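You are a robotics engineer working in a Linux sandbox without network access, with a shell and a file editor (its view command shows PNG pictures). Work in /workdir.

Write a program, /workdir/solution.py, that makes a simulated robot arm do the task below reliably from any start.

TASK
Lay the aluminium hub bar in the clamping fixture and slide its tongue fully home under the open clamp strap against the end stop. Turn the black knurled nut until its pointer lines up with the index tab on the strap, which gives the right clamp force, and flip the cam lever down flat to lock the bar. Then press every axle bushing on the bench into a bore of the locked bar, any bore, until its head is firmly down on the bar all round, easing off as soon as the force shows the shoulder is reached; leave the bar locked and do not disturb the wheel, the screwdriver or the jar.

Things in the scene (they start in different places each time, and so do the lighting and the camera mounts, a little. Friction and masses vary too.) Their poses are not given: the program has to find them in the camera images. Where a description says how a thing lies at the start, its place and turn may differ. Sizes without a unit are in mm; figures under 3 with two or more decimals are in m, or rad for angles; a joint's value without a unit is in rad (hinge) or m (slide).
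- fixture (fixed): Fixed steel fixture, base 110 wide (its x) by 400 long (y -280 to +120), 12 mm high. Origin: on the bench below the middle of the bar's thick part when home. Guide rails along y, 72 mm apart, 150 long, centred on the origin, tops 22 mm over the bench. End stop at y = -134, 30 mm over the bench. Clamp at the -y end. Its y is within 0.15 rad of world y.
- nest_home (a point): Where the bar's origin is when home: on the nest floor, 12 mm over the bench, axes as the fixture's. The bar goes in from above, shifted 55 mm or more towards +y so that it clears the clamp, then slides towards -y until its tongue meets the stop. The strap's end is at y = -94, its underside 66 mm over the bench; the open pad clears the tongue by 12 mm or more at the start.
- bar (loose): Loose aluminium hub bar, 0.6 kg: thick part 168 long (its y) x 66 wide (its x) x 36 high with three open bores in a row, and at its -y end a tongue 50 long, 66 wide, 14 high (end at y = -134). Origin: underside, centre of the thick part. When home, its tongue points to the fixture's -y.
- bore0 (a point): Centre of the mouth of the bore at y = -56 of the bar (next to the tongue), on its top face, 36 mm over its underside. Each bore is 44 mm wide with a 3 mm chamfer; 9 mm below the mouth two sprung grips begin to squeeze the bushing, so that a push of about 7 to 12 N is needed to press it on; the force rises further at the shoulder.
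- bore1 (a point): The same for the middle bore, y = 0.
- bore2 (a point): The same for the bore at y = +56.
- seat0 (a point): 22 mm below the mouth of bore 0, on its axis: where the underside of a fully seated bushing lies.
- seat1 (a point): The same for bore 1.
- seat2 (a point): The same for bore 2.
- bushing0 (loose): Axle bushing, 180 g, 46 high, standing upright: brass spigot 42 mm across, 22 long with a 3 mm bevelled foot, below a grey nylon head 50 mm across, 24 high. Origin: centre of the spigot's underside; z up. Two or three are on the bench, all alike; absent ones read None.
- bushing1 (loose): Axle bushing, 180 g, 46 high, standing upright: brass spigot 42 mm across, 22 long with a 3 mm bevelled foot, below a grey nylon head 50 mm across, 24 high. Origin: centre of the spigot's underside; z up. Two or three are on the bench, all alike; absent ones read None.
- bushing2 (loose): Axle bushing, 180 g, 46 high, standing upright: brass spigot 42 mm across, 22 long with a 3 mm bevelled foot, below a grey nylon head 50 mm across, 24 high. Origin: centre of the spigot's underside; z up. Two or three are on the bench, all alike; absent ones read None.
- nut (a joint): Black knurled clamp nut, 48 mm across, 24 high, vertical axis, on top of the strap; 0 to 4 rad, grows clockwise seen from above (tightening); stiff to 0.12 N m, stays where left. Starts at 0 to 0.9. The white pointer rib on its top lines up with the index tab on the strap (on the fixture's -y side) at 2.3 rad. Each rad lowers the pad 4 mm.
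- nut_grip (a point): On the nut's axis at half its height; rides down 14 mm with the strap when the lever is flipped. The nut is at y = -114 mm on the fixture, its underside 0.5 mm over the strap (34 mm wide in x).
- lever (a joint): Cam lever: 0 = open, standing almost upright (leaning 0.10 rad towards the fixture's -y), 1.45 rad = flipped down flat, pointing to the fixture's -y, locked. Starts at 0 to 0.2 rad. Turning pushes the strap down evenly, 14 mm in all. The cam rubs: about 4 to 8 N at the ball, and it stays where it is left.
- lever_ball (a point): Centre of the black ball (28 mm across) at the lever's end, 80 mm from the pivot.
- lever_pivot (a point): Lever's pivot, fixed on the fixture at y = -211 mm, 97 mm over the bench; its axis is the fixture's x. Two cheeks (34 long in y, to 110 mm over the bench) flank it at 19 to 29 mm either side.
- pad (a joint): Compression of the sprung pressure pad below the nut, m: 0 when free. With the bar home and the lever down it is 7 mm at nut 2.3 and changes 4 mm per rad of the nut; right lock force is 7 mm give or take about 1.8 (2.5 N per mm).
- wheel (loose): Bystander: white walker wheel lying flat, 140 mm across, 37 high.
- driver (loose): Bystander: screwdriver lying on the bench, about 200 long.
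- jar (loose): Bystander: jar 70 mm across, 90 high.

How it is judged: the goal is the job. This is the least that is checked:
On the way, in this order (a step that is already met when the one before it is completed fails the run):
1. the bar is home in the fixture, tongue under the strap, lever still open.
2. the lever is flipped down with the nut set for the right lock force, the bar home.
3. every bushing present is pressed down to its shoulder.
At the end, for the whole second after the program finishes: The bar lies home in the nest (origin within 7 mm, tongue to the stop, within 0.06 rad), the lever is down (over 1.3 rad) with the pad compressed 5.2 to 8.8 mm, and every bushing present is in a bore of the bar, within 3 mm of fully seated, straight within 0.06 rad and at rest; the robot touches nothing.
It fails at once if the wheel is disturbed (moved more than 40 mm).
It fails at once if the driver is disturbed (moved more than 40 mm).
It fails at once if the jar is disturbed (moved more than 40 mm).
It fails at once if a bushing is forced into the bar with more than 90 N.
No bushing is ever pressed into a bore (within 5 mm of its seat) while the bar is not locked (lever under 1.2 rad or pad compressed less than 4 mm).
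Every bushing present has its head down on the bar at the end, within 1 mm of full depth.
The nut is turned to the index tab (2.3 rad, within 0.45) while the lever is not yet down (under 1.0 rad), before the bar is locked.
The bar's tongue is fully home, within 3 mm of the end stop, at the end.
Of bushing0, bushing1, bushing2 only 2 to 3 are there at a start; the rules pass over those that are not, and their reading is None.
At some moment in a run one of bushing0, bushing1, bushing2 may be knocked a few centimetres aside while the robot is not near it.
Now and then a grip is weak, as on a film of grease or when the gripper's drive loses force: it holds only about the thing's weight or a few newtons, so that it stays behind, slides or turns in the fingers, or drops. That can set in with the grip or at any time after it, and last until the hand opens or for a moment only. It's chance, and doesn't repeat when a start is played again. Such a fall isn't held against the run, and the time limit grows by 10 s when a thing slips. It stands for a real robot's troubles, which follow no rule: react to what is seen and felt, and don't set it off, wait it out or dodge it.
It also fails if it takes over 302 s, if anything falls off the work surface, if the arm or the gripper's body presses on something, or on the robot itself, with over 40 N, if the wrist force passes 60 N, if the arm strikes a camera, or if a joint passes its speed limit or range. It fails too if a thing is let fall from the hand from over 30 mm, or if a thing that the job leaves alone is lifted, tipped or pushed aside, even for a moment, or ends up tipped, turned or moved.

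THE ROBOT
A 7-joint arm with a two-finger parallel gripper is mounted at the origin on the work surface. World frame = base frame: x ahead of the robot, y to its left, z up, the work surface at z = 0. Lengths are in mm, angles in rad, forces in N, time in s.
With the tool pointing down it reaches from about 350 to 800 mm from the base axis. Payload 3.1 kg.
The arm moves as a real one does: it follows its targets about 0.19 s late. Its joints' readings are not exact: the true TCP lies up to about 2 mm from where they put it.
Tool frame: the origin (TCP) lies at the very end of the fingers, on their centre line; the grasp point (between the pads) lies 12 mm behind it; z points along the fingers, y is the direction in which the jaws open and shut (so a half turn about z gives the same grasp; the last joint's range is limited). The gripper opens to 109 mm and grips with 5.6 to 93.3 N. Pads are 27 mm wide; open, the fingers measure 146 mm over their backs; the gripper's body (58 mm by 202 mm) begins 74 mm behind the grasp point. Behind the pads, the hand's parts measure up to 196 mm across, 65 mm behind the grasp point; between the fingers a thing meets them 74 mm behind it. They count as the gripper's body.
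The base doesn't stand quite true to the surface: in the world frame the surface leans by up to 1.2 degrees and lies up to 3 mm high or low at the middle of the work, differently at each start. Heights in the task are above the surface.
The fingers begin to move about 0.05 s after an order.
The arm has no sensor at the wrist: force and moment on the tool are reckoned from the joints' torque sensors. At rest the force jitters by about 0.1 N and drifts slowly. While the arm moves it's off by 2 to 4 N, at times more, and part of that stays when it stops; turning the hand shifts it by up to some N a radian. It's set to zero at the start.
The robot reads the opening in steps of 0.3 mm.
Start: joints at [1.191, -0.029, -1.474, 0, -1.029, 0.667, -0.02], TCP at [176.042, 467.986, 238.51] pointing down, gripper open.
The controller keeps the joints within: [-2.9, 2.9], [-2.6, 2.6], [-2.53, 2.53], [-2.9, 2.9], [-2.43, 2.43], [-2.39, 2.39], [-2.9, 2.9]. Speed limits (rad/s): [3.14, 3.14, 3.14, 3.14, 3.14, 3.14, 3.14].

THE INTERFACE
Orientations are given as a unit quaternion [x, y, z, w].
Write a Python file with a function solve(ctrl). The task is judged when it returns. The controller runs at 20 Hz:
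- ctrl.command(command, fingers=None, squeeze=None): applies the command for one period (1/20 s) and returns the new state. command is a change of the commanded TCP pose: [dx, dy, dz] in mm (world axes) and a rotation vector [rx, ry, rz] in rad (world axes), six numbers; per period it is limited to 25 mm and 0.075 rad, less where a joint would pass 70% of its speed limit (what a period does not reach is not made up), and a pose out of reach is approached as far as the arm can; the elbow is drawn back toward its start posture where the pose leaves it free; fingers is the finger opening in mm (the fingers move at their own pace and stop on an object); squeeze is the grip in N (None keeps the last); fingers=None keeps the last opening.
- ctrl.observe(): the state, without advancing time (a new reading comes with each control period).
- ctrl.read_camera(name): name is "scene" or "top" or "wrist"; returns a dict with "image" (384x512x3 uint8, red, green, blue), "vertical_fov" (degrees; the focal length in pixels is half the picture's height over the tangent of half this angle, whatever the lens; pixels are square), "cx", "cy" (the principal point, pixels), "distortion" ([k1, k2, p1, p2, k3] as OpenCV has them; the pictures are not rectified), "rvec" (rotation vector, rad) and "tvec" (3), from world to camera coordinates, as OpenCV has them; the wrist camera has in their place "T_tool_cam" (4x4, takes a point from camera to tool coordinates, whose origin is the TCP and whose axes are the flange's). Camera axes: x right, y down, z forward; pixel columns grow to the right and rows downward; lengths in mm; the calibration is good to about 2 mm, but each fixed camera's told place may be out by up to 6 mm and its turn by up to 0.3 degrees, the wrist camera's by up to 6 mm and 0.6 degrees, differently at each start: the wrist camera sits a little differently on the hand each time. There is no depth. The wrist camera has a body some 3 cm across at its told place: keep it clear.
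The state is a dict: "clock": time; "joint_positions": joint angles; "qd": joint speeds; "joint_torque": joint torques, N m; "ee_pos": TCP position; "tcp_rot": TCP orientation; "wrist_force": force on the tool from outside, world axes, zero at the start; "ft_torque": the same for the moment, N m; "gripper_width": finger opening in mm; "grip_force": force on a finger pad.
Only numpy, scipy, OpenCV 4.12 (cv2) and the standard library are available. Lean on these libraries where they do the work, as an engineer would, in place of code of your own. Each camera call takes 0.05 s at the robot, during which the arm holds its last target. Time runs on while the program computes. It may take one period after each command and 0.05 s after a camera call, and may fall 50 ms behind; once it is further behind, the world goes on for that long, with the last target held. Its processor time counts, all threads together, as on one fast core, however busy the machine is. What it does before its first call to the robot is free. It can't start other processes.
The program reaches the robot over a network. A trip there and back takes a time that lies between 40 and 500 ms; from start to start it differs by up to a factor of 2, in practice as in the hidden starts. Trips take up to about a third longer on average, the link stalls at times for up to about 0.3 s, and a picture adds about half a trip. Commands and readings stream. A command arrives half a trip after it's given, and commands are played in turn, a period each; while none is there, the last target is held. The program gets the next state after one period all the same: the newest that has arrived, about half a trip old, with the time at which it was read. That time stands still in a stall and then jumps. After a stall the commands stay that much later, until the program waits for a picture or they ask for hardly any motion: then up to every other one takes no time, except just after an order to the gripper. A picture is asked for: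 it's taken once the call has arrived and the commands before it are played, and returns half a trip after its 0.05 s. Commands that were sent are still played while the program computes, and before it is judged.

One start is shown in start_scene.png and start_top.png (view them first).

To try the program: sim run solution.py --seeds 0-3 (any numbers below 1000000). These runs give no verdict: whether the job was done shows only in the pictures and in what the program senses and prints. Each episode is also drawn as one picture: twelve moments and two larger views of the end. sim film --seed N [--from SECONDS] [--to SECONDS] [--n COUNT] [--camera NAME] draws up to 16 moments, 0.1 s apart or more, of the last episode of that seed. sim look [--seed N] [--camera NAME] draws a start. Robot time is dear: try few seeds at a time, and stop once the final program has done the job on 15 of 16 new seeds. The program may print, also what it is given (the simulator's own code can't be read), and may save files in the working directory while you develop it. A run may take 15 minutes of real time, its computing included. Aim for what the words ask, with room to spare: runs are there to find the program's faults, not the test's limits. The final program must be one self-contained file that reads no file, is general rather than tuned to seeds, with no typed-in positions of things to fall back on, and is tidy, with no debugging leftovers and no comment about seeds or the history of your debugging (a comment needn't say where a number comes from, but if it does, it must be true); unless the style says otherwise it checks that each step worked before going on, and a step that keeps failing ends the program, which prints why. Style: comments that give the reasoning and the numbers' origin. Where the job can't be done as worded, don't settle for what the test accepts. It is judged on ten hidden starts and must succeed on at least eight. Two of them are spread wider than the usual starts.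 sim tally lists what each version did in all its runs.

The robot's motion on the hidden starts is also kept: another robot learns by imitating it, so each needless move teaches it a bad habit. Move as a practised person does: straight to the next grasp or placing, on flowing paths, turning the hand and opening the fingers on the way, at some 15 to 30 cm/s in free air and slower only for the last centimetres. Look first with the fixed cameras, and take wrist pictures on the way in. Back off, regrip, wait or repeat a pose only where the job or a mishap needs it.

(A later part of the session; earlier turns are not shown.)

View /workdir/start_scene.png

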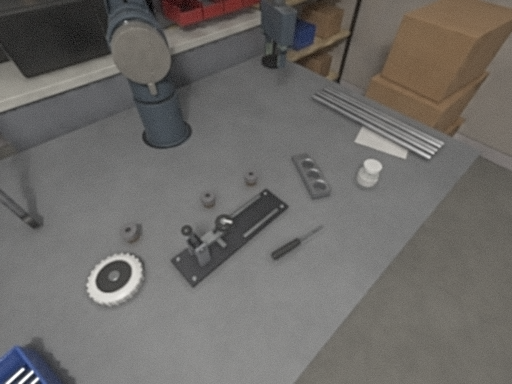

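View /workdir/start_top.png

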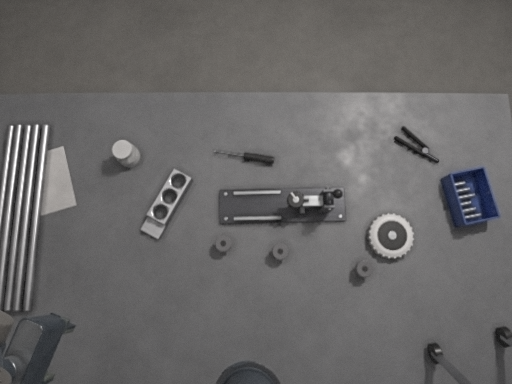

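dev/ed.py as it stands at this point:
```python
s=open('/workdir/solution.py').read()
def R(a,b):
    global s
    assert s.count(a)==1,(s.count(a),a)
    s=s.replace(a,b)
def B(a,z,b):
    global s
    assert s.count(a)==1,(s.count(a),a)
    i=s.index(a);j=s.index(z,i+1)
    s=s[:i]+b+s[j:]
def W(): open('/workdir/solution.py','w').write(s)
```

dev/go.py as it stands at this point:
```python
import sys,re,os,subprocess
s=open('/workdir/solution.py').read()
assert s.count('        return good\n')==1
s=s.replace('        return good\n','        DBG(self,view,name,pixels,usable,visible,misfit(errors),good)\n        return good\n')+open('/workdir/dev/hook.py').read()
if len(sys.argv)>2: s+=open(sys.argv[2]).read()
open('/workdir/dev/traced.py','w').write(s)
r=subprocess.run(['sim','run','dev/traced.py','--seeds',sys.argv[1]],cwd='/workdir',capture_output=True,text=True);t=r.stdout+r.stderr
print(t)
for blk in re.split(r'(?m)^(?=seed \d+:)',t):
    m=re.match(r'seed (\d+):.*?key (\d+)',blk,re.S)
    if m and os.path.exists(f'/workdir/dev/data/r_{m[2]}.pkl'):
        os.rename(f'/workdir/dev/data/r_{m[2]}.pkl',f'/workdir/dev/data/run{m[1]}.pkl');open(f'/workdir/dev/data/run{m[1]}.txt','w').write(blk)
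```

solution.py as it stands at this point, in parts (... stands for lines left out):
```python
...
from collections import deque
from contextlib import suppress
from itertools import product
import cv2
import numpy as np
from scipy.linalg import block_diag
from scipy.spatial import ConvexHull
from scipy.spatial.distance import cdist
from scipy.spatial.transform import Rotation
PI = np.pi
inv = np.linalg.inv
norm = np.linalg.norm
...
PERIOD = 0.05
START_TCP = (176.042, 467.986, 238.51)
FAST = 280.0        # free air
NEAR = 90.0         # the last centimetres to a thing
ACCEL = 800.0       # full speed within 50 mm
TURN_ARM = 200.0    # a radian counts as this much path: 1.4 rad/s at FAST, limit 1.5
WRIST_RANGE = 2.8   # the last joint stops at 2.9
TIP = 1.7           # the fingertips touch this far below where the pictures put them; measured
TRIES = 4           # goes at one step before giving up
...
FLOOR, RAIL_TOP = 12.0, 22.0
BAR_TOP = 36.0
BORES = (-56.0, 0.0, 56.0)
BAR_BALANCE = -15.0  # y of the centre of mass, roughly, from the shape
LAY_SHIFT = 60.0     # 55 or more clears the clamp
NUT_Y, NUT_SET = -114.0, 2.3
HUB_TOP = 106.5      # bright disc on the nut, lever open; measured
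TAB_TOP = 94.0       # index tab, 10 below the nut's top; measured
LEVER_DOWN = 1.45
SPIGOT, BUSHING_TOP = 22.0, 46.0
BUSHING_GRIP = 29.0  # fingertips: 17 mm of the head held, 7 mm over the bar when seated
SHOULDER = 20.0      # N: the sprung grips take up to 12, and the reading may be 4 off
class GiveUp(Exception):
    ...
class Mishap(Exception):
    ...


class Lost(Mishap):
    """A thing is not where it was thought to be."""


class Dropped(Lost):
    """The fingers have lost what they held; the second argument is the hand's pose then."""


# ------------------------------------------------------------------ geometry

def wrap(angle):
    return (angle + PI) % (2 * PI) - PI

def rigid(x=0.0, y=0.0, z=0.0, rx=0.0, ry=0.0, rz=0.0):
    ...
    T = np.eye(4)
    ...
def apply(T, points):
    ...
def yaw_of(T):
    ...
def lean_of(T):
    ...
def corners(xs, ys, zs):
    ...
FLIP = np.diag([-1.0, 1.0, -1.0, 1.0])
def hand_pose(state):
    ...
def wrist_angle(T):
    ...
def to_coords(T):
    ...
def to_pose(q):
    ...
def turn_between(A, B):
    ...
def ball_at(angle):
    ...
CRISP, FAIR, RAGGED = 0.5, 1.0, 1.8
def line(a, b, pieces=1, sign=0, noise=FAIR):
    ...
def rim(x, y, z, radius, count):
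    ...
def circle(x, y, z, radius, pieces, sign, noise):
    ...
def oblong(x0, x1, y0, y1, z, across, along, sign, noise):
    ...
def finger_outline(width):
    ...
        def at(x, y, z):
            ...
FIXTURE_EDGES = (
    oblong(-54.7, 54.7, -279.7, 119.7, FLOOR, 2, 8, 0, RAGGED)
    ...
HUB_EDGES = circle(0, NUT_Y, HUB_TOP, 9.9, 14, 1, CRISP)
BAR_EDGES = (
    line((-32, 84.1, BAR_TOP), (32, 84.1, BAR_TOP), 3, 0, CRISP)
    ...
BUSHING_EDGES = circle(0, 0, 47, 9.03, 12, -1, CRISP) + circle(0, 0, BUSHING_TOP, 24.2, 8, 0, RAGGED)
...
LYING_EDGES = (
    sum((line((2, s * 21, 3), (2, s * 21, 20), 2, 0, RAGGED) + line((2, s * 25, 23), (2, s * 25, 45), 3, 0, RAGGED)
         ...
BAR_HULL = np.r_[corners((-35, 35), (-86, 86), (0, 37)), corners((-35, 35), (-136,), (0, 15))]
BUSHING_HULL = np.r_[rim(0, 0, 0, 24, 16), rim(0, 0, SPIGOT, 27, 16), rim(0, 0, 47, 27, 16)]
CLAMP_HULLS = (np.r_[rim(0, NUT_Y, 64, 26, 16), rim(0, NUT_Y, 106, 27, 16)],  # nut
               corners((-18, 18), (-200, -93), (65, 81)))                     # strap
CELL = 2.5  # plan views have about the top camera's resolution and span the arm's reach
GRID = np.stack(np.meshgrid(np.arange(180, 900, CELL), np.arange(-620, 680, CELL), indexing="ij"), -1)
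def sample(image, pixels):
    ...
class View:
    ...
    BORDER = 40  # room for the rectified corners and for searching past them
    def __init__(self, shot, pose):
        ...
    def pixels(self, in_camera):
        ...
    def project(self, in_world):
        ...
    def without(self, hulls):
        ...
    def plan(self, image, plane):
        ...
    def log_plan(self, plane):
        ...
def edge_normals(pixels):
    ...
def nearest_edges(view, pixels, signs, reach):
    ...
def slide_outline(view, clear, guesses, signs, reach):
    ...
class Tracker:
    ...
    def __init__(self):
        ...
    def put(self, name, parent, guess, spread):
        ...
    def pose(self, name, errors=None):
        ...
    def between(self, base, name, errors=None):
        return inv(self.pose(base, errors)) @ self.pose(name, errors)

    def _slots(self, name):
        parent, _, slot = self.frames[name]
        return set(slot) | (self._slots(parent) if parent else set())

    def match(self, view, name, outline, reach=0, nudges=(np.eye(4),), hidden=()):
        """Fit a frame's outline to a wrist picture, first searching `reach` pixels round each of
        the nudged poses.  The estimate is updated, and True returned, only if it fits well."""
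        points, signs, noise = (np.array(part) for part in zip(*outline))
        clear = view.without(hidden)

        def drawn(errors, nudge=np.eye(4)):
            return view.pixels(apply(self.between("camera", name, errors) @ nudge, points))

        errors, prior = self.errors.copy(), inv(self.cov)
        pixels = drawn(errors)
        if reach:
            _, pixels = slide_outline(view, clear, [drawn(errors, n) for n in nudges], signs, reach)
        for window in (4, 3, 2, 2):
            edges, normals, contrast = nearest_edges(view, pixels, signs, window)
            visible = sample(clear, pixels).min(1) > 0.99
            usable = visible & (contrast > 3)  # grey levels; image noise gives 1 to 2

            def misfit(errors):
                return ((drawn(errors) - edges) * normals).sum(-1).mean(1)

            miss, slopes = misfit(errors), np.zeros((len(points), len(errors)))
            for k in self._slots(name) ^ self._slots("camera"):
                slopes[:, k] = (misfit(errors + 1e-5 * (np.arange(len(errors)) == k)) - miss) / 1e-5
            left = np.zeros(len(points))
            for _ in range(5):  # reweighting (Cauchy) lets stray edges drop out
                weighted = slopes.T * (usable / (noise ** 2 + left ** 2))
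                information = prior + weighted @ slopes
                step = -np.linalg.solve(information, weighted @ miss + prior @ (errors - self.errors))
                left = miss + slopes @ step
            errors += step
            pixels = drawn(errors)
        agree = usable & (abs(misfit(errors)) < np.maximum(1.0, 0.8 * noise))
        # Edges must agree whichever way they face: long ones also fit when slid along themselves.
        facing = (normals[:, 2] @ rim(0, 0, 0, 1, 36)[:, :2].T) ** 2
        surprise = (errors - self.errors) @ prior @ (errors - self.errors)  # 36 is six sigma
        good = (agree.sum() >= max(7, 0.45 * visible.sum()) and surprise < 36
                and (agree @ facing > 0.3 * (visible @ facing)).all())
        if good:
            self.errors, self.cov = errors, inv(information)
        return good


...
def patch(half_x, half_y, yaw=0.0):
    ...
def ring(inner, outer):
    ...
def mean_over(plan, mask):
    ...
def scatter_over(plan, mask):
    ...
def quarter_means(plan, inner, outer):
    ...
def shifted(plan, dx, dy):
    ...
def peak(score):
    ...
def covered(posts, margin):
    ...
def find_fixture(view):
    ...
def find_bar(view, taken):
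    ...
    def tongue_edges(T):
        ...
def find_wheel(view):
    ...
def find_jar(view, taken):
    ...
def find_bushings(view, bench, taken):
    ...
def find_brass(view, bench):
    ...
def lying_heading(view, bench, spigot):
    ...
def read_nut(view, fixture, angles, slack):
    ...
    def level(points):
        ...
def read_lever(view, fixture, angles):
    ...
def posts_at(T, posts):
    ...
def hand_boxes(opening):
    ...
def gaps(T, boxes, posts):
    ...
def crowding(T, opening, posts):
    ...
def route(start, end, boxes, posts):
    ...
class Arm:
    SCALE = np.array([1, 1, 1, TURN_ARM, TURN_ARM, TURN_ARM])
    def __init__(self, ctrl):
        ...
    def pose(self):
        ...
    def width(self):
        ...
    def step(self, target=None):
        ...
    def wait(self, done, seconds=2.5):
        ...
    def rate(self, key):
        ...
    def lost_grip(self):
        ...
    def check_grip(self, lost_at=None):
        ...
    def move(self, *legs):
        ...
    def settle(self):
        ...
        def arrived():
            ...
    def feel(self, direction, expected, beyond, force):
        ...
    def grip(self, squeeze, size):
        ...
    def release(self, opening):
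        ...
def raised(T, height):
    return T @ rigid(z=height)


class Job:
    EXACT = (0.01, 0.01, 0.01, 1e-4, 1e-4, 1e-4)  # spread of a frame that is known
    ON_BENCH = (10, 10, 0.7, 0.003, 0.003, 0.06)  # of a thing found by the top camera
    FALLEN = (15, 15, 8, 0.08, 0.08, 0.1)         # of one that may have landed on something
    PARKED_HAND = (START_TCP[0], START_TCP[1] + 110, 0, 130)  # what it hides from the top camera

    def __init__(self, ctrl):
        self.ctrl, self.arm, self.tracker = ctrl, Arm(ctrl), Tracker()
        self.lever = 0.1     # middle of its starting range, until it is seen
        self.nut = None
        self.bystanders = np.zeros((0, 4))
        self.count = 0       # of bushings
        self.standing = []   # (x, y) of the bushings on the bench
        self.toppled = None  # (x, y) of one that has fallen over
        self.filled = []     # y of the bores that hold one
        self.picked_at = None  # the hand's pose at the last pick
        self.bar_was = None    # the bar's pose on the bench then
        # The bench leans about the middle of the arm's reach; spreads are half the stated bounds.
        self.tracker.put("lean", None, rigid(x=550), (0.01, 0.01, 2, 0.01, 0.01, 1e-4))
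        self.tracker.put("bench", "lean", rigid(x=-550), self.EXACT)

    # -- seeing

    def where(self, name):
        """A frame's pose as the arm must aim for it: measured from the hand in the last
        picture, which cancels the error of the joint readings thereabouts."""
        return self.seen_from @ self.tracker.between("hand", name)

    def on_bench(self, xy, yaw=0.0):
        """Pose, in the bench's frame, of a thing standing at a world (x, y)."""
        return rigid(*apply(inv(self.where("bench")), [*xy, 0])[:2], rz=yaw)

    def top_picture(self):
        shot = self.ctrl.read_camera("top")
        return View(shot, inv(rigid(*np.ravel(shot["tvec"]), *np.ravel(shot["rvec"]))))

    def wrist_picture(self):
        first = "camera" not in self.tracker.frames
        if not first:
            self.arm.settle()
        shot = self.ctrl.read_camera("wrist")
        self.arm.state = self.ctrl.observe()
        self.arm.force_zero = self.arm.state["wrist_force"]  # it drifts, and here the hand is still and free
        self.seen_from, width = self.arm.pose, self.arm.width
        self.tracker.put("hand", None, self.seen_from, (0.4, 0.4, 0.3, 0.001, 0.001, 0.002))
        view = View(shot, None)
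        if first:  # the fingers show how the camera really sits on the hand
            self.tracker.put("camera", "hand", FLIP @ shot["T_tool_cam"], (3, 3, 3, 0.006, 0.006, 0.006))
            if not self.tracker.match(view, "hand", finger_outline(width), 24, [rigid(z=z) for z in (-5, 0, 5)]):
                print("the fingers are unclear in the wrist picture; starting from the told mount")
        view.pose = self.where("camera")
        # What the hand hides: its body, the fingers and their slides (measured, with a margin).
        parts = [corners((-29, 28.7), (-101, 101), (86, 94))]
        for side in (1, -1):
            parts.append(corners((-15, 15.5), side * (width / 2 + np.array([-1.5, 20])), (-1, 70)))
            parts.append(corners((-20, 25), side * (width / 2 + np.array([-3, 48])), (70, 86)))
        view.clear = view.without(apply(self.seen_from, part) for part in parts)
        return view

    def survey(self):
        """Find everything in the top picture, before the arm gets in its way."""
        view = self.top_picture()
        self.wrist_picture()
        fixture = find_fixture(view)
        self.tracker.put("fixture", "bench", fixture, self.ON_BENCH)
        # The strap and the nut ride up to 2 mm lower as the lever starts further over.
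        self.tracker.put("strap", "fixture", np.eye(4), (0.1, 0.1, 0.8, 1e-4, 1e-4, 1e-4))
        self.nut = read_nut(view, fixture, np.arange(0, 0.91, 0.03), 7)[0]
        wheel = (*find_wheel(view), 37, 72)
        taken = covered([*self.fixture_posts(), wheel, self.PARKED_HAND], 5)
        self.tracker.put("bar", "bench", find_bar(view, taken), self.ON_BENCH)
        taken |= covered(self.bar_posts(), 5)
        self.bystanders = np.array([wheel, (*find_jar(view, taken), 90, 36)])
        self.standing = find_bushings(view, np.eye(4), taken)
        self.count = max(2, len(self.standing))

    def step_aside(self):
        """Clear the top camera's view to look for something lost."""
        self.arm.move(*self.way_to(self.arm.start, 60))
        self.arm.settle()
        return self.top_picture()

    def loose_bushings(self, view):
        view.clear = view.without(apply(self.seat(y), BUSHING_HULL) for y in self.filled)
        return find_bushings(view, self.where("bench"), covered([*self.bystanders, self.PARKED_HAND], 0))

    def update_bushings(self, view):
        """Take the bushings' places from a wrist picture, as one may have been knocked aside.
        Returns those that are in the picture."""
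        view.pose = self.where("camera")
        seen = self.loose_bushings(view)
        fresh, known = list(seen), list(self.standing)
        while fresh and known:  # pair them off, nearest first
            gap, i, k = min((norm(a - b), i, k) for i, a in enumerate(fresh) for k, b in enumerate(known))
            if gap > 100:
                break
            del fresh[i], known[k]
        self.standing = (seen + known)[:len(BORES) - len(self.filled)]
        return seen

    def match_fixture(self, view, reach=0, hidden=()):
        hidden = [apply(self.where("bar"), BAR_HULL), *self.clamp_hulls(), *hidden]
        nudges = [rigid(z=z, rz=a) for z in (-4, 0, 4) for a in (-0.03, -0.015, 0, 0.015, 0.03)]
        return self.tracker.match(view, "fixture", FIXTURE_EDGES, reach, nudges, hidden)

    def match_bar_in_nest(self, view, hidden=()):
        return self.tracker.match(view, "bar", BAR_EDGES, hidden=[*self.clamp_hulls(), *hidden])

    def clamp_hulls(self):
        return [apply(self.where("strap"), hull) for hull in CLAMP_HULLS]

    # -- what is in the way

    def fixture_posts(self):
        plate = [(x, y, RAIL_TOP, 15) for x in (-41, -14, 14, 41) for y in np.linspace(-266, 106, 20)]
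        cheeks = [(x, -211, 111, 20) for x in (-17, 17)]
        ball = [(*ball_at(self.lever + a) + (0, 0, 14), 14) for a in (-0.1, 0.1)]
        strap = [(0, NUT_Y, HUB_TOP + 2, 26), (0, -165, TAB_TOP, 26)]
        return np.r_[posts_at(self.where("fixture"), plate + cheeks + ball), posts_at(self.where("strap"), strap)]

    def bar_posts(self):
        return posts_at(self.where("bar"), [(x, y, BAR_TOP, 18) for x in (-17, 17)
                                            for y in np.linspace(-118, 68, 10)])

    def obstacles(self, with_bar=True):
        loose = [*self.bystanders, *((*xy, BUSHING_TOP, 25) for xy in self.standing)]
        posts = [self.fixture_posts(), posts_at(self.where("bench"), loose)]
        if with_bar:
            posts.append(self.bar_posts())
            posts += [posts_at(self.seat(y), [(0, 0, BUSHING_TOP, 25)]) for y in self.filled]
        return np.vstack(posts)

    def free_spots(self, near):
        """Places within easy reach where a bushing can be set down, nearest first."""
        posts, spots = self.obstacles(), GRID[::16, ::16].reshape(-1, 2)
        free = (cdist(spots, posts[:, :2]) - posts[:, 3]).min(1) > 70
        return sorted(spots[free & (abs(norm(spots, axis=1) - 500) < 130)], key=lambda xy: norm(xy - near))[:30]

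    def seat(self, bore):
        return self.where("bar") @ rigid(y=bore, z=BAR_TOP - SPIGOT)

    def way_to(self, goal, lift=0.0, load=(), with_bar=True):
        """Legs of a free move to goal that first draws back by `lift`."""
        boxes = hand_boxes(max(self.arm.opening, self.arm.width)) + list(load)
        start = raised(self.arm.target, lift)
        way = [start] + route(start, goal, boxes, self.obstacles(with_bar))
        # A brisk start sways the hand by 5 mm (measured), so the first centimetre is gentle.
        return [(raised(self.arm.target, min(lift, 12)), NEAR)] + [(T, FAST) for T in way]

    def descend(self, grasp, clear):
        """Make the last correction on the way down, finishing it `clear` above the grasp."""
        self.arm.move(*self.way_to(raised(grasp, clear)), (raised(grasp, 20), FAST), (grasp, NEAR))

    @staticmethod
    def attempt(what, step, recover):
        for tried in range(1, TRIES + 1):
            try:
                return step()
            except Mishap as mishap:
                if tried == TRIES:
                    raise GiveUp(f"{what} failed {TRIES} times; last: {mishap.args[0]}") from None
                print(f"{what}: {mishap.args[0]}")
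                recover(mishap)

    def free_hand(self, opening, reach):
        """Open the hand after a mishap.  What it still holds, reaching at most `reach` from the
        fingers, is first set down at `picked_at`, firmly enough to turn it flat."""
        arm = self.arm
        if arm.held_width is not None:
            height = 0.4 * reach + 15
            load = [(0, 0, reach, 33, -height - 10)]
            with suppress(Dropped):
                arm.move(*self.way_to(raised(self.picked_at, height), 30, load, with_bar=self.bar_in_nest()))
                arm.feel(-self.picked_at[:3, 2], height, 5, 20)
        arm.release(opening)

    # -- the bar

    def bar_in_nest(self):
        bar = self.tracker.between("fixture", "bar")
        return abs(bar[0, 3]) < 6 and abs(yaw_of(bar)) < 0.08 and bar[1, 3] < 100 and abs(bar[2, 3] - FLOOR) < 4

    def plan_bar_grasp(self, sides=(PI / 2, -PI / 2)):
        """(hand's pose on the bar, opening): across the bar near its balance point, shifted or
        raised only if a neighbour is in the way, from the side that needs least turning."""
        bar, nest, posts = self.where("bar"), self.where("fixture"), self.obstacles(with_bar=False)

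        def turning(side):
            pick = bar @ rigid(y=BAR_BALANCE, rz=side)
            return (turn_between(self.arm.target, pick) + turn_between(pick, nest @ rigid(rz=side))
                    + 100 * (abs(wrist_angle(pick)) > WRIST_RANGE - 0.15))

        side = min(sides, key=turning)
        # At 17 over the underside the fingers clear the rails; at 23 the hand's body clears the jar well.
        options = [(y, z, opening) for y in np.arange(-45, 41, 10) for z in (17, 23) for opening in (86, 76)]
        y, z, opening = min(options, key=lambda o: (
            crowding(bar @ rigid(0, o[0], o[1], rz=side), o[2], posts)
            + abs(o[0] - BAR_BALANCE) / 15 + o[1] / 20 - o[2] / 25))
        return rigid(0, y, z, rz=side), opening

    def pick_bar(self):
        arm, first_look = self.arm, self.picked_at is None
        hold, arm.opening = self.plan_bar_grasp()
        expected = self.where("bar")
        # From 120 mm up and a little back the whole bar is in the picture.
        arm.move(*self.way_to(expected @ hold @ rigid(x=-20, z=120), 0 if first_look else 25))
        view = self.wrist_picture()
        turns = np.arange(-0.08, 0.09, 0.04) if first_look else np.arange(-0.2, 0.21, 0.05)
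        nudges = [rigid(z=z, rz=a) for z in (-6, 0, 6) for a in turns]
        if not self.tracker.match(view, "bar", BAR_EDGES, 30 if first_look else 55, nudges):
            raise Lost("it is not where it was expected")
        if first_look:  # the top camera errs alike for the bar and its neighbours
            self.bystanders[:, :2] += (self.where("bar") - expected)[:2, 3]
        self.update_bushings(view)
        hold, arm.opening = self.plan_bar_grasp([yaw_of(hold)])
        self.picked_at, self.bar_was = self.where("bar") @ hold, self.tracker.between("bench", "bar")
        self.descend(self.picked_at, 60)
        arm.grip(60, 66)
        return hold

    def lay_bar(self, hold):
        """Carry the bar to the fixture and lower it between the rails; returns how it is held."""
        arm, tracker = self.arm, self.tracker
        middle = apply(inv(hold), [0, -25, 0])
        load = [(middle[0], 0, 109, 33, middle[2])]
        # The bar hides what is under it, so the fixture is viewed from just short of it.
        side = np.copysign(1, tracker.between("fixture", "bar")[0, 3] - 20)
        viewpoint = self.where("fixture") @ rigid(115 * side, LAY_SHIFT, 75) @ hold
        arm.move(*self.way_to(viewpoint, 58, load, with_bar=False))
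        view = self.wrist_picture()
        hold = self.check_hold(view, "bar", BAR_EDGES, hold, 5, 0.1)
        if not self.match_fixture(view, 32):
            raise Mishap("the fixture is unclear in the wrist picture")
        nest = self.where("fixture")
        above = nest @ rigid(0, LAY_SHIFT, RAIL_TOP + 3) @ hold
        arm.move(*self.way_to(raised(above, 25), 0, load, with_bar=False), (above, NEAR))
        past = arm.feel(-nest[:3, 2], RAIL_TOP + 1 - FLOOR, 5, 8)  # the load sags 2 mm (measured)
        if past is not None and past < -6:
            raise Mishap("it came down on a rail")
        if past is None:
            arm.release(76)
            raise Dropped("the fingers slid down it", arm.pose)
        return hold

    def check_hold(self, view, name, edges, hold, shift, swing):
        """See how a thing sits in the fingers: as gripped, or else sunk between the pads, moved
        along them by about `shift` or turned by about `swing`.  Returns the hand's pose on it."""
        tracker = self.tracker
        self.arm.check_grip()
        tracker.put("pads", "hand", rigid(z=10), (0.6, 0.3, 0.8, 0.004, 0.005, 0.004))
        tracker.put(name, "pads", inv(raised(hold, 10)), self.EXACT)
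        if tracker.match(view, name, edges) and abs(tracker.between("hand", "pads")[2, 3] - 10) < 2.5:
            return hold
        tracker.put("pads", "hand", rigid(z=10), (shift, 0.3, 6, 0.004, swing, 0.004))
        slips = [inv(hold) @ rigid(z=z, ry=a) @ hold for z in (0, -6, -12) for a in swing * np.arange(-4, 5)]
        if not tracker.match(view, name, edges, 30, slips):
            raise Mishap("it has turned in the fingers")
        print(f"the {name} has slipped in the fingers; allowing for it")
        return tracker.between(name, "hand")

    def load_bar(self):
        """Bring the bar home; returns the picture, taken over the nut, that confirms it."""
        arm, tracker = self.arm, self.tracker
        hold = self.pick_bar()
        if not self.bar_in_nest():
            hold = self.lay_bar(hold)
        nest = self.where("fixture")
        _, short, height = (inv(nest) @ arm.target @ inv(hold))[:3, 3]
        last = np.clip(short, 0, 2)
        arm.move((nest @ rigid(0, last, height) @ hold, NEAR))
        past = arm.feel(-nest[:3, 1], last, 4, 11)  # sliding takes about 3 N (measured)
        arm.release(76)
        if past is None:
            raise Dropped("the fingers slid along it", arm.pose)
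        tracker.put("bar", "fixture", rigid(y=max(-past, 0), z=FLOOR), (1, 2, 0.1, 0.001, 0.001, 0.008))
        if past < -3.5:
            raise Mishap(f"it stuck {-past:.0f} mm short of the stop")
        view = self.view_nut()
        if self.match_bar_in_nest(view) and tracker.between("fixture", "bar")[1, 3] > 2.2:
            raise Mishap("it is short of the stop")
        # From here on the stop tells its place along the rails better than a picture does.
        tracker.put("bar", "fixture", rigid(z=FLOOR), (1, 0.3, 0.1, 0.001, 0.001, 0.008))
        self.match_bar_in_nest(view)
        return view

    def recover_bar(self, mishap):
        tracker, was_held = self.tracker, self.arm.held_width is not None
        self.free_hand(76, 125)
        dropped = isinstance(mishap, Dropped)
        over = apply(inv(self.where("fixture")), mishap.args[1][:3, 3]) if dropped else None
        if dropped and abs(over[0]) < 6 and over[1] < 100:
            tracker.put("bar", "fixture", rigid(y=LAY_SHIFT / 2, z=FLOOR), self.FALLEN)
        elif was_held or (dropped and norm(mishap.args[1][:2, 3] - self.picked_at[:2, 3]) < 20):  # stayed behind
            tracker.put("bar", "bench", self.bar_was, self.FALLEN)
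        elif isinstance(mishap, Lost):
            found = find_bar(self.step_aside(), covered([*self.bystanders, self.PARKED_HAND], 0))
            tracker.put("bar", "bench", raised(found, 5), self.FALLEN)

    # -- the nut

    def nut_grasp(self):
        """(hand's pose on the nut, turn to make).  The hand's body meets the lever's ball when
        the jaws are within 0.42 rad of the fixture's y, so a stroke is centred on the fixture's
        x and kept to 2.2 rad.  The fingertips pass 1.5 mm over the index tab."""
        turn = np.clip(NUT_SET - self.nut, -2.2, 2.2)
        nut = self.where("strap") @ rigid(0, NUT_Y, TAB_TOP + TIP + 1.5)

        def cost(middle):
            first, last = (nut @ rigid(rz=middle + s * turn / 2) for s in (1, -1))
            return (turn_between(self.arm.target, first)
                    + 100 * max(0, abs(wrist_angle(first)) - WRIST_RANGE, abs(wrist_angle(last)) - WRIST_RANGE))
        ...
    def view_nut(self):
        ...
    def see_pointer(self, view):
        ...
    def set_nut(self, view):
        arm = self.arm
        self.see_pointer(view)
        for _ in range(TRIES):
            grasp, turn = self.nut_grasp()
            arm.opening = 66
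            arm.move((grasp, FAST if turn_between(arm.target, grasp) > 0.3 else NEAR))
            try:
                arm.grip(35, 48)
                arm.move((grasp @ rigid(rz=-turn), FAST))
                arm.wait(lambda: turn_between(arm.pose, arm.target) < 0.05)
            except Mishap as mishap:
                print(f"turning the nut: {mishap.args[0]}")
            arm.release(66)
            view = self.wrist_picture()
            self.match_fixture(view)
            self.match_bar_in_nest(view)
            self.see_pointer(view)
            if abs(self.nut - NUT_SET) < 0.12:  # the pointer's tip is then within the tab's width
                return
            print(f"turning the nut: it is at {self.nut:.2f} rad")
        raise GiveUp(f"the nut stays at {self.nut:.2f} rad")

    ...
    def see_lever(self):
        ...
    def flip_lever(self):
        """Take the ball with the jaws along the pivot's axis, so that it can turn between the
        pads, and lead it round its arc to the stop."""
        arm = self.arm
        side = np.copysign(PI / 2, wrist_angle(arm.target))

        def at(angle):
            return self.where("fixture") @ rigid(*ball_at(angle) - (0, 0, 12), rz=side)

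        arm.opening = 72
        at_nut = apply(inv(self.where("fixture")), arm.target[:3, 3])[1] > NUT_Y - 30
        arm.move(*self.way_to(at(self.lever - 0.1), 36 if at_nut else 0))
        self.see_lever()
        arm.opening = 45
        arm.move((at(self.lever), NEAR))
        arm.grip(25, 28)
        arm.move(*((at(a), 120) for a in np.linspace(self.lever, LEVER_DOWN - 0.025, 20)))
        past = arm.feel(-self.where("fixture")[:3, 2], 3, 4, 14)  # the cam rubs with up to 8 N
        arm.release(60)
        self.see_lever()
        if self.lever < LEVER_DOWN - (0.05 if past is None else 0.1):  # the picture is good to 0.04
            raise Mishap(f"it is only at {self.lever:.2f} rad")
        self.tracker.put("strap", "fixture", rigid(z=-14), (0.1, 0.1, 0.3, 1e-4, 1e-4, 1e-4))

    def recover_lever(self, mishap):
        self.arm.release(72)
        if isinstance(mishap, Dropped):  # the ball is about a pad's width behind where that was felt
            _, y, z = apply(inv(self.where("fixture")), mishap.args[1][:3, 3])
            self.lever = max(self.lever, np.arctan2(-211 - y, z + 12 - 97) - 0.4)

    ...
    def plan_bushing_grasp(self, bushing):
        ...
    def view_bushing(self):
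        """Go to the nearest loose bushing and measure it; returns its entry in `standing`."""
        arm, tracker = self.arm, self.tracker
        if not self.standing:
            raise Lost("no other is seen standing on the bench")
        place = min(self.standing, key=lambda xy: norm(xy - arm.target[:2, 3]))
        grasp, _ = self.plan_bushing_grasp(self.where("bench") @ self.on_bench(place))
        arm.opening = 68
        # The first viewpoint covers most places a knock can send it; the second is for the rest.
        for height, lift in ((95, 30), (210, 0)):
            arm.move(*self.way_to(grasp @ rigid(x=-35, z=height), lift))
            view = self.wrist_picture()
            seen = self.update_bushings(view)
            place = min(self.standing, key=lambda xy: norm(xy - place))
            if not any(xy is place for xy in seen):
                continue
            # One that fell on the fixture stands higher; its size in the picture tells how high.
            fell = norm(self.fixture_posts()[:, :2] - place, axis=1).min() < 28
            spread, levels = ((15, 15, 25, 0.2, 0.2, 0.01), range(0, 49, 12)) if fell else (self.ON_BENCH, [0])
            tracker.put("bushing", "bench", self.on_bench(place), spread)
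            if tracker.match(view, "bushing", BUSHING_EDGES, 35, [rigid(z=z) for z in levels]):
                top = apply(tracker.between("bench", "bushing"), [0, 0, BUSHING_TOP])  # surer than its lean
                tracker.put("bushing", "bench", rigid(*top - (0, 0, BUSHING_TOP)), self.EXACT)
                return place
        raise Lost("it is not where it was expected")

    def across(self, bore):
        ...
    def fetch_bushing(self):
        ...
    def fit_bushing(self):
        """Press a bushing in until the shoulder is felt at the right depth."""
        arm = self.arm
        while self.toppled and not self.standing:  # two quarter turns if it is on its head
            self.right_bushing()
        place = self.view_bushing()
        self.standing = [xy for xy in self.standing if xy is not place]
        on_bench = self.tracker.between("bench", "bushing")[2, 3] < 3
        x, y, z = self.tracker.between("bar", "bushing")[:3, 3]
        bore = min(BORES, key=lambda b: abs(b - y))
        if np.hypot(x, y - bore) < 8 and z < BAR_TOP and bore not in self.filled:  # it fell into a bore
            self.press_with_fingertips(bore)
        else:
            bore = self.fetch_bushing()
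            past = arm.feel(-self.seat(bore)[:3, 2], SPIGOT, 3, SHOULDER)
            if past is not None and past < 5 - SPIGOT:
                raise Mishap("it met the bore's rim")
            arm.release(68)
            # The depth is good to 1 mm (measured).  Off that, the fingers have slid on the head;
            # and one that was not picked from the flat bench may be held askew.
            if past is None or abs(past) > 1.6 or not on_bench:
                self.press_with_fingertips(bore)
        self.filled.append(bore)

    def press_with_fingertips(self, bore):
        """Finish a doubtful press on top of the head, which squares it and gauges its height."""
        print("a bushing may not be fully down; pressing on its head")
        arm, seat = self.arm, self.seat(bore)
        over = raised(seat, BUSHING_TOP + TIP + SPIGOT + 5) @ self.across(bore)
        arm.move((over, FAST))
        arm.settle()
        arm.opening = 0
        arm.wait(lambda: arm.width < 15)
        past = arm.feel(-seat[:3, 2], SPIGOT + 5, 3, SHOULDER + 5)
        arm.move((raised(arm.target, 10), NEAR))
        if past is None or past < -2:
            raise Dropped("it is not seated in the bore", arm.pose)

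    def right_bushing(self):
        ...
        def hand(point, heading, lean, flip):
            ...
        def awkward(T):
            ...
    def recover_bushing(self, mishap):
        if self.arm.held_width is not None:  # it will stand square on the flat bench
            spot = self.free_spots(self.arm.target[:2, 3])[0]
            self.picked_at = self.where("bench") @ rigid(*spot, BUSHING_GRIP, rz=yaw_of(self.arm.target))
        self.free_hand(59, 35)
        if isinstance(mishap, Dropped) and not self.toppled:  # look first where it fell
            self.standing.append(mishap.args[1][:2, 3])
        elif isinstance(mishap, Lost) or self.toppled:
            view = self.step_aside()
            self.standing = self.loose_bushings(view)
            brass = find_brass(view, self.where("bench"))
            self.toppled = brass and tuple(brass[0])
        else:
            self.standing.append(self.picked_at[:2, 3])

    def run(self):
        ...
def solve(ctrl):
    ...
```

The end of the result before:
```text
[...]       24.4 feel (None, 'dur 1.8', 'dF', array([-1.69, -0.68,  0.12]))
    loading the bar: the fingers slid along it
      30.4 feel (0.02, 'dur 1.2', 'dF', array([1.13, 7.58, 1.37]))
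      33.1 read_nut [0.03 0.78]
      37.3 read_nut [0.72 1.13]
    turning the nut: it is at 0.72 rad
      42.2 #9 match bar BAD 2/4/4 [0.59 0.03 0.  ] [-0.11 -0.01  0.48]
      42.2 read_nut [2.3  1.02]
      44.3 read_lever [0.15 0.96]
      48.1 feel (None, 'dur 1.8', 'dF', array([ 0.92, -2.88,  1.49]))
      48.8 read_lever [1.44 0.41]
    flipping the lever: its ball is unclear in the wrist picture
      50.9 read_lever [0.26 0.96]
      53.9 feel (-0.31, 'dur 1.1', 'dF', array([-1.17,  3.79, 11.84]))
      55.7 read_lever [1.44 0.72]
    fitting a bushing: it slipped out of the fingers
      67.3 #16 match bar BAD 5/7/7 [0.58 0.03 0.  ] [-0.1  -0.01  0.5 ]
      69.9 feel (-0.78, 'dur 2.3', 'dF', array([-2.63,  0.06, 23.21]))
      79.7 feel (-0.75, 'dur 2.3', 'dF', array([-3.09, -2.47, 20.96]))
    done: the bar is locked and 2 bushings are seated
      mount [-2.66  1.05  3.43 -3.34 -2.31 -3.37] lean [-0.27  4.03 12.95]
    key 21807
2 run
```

```bash
cd /workdir/dev; grep -h "#4 match bar" data/run{5,6,7,8,9,10,11}.txt | cut -c1-70; python3 - <<'E'
from ed import *
B('        turns = np.arange(-0.08','        self.update_bushings(view)\n        hold','''        self.match_loose_bar(view, first_look)
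        self.bar_places.append(self.tracker.between("bench", "bar"))
        if first_look:  # the top camera errs alike for the bar and its neighbours
            self.bystanders[:, :2] += (self.where("bar") - expected)[:2, 3]
''')
R('arm, first_look = self.arm, self.picked_at is None','arm, first_look = self.arm, not self.bar_places')
R('''        self.picked_at, self.bar_was = self.where("bar") @ hold, self.tracker.between("bench", "bar")
''','''        self.picked_at = self.where("bar") @ hold
''')
R('''    def pick_bar(self):''','''    def match_loose_bar(self, view, first_look):
        """Measure the bar lying flat or, failing that, propped on whatever it fell on."""
        tracker = self.tracker
        reach, turn = (30, 0.08) if first_look else (55, 0.2)
        flat = [rigid(z=z, rz=a) for z in (-6, 0, 6) for a in np.arange(-turn, turn + 0.01, 0.04)]
        if tracker.match(view, "bar", BAR_EDGES, reach, flat, share=0.65):
            return
        tracker.put("bar", "bench", tracker.between("bench", "bar"), (15, 15, 20, 0.2, 0.2, 0.1))
        leans = np.arange(-0.45, 0.46, 0.15)
        propped = [rigid(0, 0, 100 * abs(a) + 33 * abs(b), a, b, c)
                   for a, b, c in product(leans, leans, (-0.04, 0.04))]
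        if not tracker.match(view, "bar", BAR_EDGES, 30, propped):
            raise Lost("it is not where it was expected")

    def pick_bar(self):''')
R('nudges=(np.eye(4),), hidden=()):','nudges=(np.eye(4),), hidden=(), share=0.45):')
R('max(7, 0.45 * visible.sum())','max(7, share * visible.sum())')
R('only if it fits well."""','''only if `share` of the
        edges in sight agree with a plausible pose."""''')
B('    FALLEN = (','    PARKED_HAND','''    LET_GO = (15, 15, 0.7, 0.003, 0.003, 0.1)     # of one that slipped from the fingers
''')
R('''        if past is not None and past < -6:
            raise''','''        if past is not None and past < -4:  # if only one end is down, a firmer push levels it
            more = arm.feel(-nest[:3, 2], -past, 5, 25)
            past = more
        if past is not None and past < -6:
            raise''')
R('''            more = arm.feel(-nest[:3, 2], -past, 5, 25)
            past = more
''','''            past = arm.feel(-nest[:3, 2], -past, 5, 25)
''')
R('if past < -3.5:','if past < -4.5:')
B('    def free_hand(','    # -- the bar','''    def set_down(self, goal, reach, with_bar):
        """After a mishap, set what the hand still holds on the bench, firmly enough to turn it
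        flat.  It reaches `reach` from the fingers and may hang askew."""
        height = 0.4 * reach + 15
        load = [(0, 0, reach, 33, -height - 10)]
        with suppress(Dropped):
            self.arm.move(*self.way_to(raised(goal, height), 30, load, with_bar))
            self.arm.feel(-goal[:3, 2], height, 5, 20)

''')
B('    def recover_bar(','    # -- the nut','''    def recover_bar(self, mishap):
        """Empty the hand and work out where to look for the bar next."""
        tracker, bench = self.tracker, self.where("bench")
        if self.arm.held_width is not None:
            hold = inv(bench @ self.bar_places[-1]) @ self.picked_at
            self.set_down(bench @ self.bar_places[0] @ hold, 125, with_bar=False)
            tracker.put("bar", "bench", self.bar_places[0], self.LET_GO)
        self.arm.release(76)
        if isinstance(mishap, Dropped):
            x, y, _ = apply(inv(self.where("fixture")), mishap.place)
            if abs(x) < 6 and y < 100:  # over the nest
                tracker.put("bar", "fixture", rigid(y=LAY_SHIFT / 2, z=FLOOR), self.LET_GO)
                return
            if norm(mishap.place[:2] - self.picked_at[:2, 3]) < 20:  # it stayed behind
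                tracker.put("bar", "bench", self.bar_places[-1], self.LET_GO)
                return
        if isinstance(mishap, Lost):
            found = find_bar(self.step_aside(), covered([*self.bystanders, self.PARKED_HAND], 0))
            tracker.put("bar", "bench", found, self.LET_GO)

''')
R('''held; the second argument is the hand's pose then."""
''','''held, with the hand at `place`."""

    def __init__(self, why, pose):
        super().__init__(why)
        self.place = pose[:3, 3]
''')
R('mishap.args[1][:3, 3])','mishap.place)')
R('mishap.args[1][:2, 3]','mishap.place[:2]')
import ed; ed.s=ed.s.replace('{mishap.args[0]}','{mishap}')
R('''        self.free_hand(59, 35)
''','''            self.set_down(self.picked_at, 35, with_bar=True)
        self.arm.release(59)
''')
B('''        self.see_lever()
        if self.lever < LEVER''','        self.tracker.put("strap", "fixture", rigid(z=-14)','''        if past is not None and abs(past) < 2.5:  # the stop was felt where it belongs
            self.lever = LEVER_DOWN
        else:
            self.see_lever()
        if self.lever < LEVER_DOWN - 0.07:  # pictures read up to 0.06 low (measured)
            raise Mishap(f"it is only at {self.lever:.2f} rad")
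        print("the lever is down")
''')
R('''within the tab's width
''','''within the tab's width
                print(f"the nut is set at {self.nut:.2f} rad")
''')
R('''        self.match_bar_in_nest(view)
        return view''','''        self.match_bar_in_nest(view)
        print(f"the bar is home; its stop was felt {past:+.1f} mm from where it was expected")
        return view''')
R('''in self.filled:  # it fell into a bore
            self.press''','''in self.filled:  # it fell into a bore
            past = self.press''')
R('''                self.press_with_fingertips(bore)
''','''                past = self.press_with_fingertips(bore)
        print(f"a bushing is seated; its shoulder was felt {past:+.1f} mm from where it was expected")
''')
R('''seated in the bore", arm.pose)
''','''seated in the bore", arm.pose)
        return past
''')
W()
E
python3 -m pyflakes ../solution.py
cat > inj_bar.py <<'E'

_cmd=Rec.command
def command(s,cmd,**k):
    j=s.job;a=j.arm; s.n=getattr(s,'n',0); s.done=getattr(s,'done',0)
    if a.held_width and a.held_width>60 and not s.done and len(s.shots)>3:
        if abs(apply(inv(j.where('fixture')),a.target[:3,3])[0])<40: s.n=3;s.done=1
    if s.n: s.n-=1; k['fingers']=70
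    return _cmd(s,cmd,**k)
Rec.command=command
def stop(*a): raise GiveUp('test ends')
Job.set_nut=stop
E
cd ..; python3 dev/go.py 14-16 dev/inj_bar.py | grep -v "drawn\|hand ok"
```

```text
      14.9 #4 match bar ok 11/11/11 [-0.34 -0.59  0.  ] [-0.02 -0.03 -
      14.9 #4 match bar ok 11/11/11 [-0.37  0.05  0.  ] [-0.04 -0.03 -
      15.3 #4 match bar ok 9/12/12 [0.19 0.27 0.  ] [-0.03  0.02 -1.06
      15.3 #4 match bar BAD 5/11/11 [0. 0. 0.] [0. 0. 0.]
      16.6 #4 match bar ok 51/56/56 [-0.17  0.05  0.01] [ 0.1  -0.03 -
      16.6 #4 match bar ok 52/56/56 [-0.16  0.14  0.01] [ 0.06 -0.02 -
      15.3 #4 match bar ok 10/13/14 [-1.17 -0.05  0.  ] [-0.02 -0.05 -
      15.4 #4 match bar ok 8/13/13 [-1.16  0.05  0.  ] [-0.02 -0.05  0
      15.7 #4 match bar ok 21/23/23 [-0.77 -1.37  0.  ] [-0.01 -0.06 -
      15.7 #4 match bar ok 21/23/23 [-0.74  0.06  0.01] [-0.05 -0.06 -
      16.3 #4 match bar ok 16/21/21 [-0.25 -1.29  0.  ] [ 0.   -0.    
      16.4 #4 match bar ok 18/22/22 [-0.13  0.08  0.  ] [-0.05 -0.01  
      15.5 #4 match bar ok 43/56/56 [0.07 0.49 0.  ] [ 0.05  0.01 -3.4
      15.6 #4 match bar ok 45/56/56 [0.06 0.26 0.01] [ 0.01  0.02 -3.8
seed 14: ran (2.13 s, 0.38 s of it while the program computed)
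  peaks (forces smoothed over 0.04 s; joint_speed as a share of its limit): {'wrist_N': 0.06, 'joint_speed': 0.0}
  printed:
      0.5 read_nut [0.33 0.57]
    Traceback (most recent call last):
      File "/workdir/dev/traced.py", line 1400, in solve
        try: _solve(REC)
             ~~~~~~^^^^^
      File "/workdir/dev/traced.py", line 1364, in solve
        Job(ctrl).run()
        ~~~~~~~~~~~~~^^
      File "/workdir/dev/traced.py", line 1352, in run
        self.set_nut(self.attempt("loading the bar", self.load_bar, self.recover_bar))
                     ~~~~~~~~~~~~^^^^^^^^^^^^^^^^^^^^^^^^^^^^^^^^^^^^^^^^^^^^^^^^^^^^
      File "/workdir/dev/traced.py", line 918, in attempt
        return step()
      File "/workdir/dev/traced.py", line 1035, in load_bar
        hold = self.pick_bar()
      File "/workdir/dev/traced.py", line 973, in pick_bar
        arm, first_look = self.arm, not self.bar_places
                                        ^^^^^^^^^^^^^^^
    AttributeError: 'Job' object has no attribute 'bar_places'
    
      mount [-0.89 -0.67  0.58 -1.55  1.01  2.72] lean [0. 0. 0.]
    key 271981
seed 15: ran (2.12 s, 0.39 s of it while the program computed)
  peaks (forces smoothed over 0.04 s; joint_speed as a share of its limit): {'wrist_N': 0.64, 'joint_speed': 0.0}
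  printed:
      0.5 read_nut [0.12 0.43]
    Traceback (most recent call last):
      File "/workdir/dev/traced.py", line 1400, in solve
        try: _solve(REC)
             ~~~~~~^^^^^
      File "/workdir/dev/traced.py", line 1364, in solve
        Job(ctrl).run()
        ~~~~~~~~~~~~~^^
      File "/workdir/dev/traced.py", line 1352, in run
        self.set_nut(self.attempt("loading the bar", self.load_bar, self.recover_bar))
                     ~~~~~~~~~~~~^^^^^^^^^^^^^^^^^^^^^^^^^^^^^^^^^^^^^^^^^^^^^^^^^^^^
      File "/workdir/dev/traced.py", line 918, in attempt
        return step()
      File "/workdir/dev/traced.py", line 1035, in load_bar
        hold = self.pick_bar()
      File "/workdir/dev/traced.py", line 973, in pick_bar
        arm, first_look = self.arm, not self.bar_places
                                        ^^^^^^^^^^^^^^^
    AttributeError: 'Job' object has no attribute 'bar_places'
    
      mount [5.13 2.8  3.81 5.5  4.59 1.02] lean [0. 0. 0.]
    key 140412
seed 16: ran (2.25 s, 0.42 s of it while the program computed)
  peaks (forces smoothed over 0.04 s; joint_speed as a share of its limit): {'wrist_N': 0.08, 'joint_speed': 0.0}
  printed:
      0.6 read_nut [0.81 0.63]
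    Traceback (most recent call last):
      File "/workdir/dev/traced.py", line 1400, in solve
        try: _solve(REC)
             ~~~~~~^^^^^
      File "/workdir/dev/traced.py", line 1364, in solve
        Job(ctrl).run()
        ~~~~~~~~~~~~~^^
      File "/workdir/dev/traced.py", line 1352, in run
        self.set_nut(self.attempt("loading the bar", self.load_bar, self.recover_bar))
                     ~~~~~~~~~~~~^^^^^^^^^^^^^^^^^^^^^^^^^^^^^^^^^^^^^^^^^^^^^^^^^^^^
      File "/workdir/dev/traced.py", line 918, in attempt
        return step()
      File "/workdir/dev/traced.py", line 1035, in load_bar
        hold = self.pick_bar()
      File "/workdir/dev/traced.py", line 973, in pick_bar
        arm, first_look = self.arm, not self.bar_places
                                        ^^^^^^^^^^^^^^^
    AttributeError: 'Job' object has no attribute 'bar_places'
    
      mount [ 0.93 -1.44  2.48  1.2   1.04 -2.2 ] lean [0. 0. 0.]
    key 593015
3 run
```

```bash
cd /workdir/dev; python3 - <<'E'
from ed import *
B('        self.lever = 0.1 ','        # The bench leans','''        self.lever = 0.1        # its angle: the middle of its starting range until it is seen
        self.nut = None         # its angle
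        self.bystanders = None  # posts for the wheel and the jar; the hand stays above the screwdriver
        self.bar_places = []    # the bar's poses on the bench at each pick
        self.count = 0          # of bushings
        self.standing = []      # (x, y) of the loose bushings
        self.toppled = None     # (x, y) of one that has fallen over
        self.filled = []        # y of the bores that hold one
        self.picked_at = None   # the hand's pose at the last pick
        self.seen_from = None   # the hand's pose at the last wrist picture
''')
R('reach, turn = (30, 0.08) if first_look else (55, 0.2)','reach, turn, share = (30, 0.08, 0.45) if first_look else (55, 0.2, 0.65)')
R('flat, share=0.65)','flat, share=share)')
W()
E
cd ..; python3 dev/go.py 14-16 dev/inj_bar.py | grep -v "drawn\|hand ok"
```

```text
seed 14: stopped at 9.72 s: the force at the wrist passed 60 N (9.72 s, 0.68 s of it while the program computed)
  peaks (forces smoothed over 0.04 s; joint_speed as a share of its limit): {'wrist_N': 60.25, 'joint_speed': 0.35}
  printed:
      0.5 read_nut [0.33 0.57]
      3.4 #2 match bar ok 61/67/67 [-2.33  1.97 -0.16] [ -0.07  -0.37 -12.76]
      5.1 grip (65.7, 60.0)
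      8.3 #3 match bar ok 24/32/33 [-0.  0. -0.] [ 0. -0. -0.]
      8.3 check_hold [-0.19 -0.12 -0.53  0.18  2.81 -0.89]
      8.4 #3 match fixture ok 30/34/34 [-0.58 -7.42 -0.06] [ -0.23  -0.08 -18.4 ]
    loading the bar: it slipped out of the fingers
      mount [-1.33 -0.61  0.41 -1.27  2.95  2.16] lean [-1.32 -6.    1.17]
    key 271981
seed 15: ran (15.09 s, 0.82 s of it while the program computed)
  peaks (forces smoothed over 0.04 s; joint_speed as a share of its limit): {'wrist_N': 8.49, 'joint_speed': 0.4}
  printed:
      0.5 read_nut [0.12 0.43]
      3.2 #2 match bar ok 52/59/59 [-1.45 -2.29  0.03] [ 0.13 -0.2   4.35]
      4.9 grip (65.7, 60.0)
      7.8 #3 match bar ok 26/30/31 [-0.  0. -0.] [-0. -0. -0.]
      7.8 check_hold [ 0.42  0.02 -0.23 -0.11  0.7  -0.69]
      8.0 #3 match fixture ok 22/24/24 [-1.54 -6.34 -0.15] [-0.2   0.18  6.58]
    loading the bar: it slipped out of the fingers
    giving up: the bar is not in the top picture
      mount [5.01 2.82 3.78 5.56 5.24 0.95] lean [-0.7   5.37  5.31]
    key 140412
seed 16: ran (32.74 s, 2.2 s of it while the program computed)
  peaks (forces smoothed over 0.04 s; joint_speed as a share of its limit): {'wrist_N': 53.57, 'joint_speed': 0.46}
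  printed:
      0.6 read_nut [0.81 0.63]
      4.2 #2 match bar ok 47/59/59 [-4.36 -4.35 -0.03] [-0.23 -0.17  1.25]
      5.9 grip (65.7, 60.0)
      9.5 #3 match bar ok 25/31/31 [-0. -0.  0.] [ 0. -0.  0.]
      9.5 check_hold [-0.18  0.04  0.05 -0.21 -0.56  1.65]
      9.7 #3 match fixture ok 25/26/26 [1.24 6.29 0.04] [-0.91  0.03 13.64]
    loading the bar: it slipped out of the fingers
      20.4 #5 match bar BAD 39/57/67 [0. 0. 0.] [0. 0. 0.]
      20.8 #5 match bar ok 58/64/64 [11.47  6.24 12.82] [  -6.06 -345.74    2.31]
      22.7 grip (65.7, 60.0)
      24.5 #6 match bar ok 26/31/31 [ 0. -0. -0.] [-0. -0.  0.]
      24.5 check_hold [-0.13 -0.02 -0.43 -0.24  1.42  0.62]
      24.6 #6 match fixture ok 22/24/24 [0.95 6.16 0.02] [-1.23  0.12 12.1 ]
      27.1 feel (-1.17, 'dur 1.5', 'dF', array([-1.93,  0.67, 17.46]))
      29.0 feel (-1.13, 'dur 1.1', 'dF', array([ 0.88, 10.86, -1.6 ]))
      31.3 #7 match fixture ok 13/14/14 [0.93 6.23 0.02] [-1.13  0.15 13.02]
      31.4 #7 match bar ok 46/52/52 [-0.07 -0.14  0.01] [ 0.1  -0.03  0.89]
      31.4 #7 match bar ok 46/52/52 [-0.13  0.31  0.01] [ 0.01 -0.04  0.84]
    the bar is home; its stop was felt -1.1 mm from where it was expected
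    giving up: test ends
      mount [ 1.52 -1.47  2.37  1.13 -2.03 -2.01] lean [ 1.45 -5.54  6.39]
    key 593015
3 run
```

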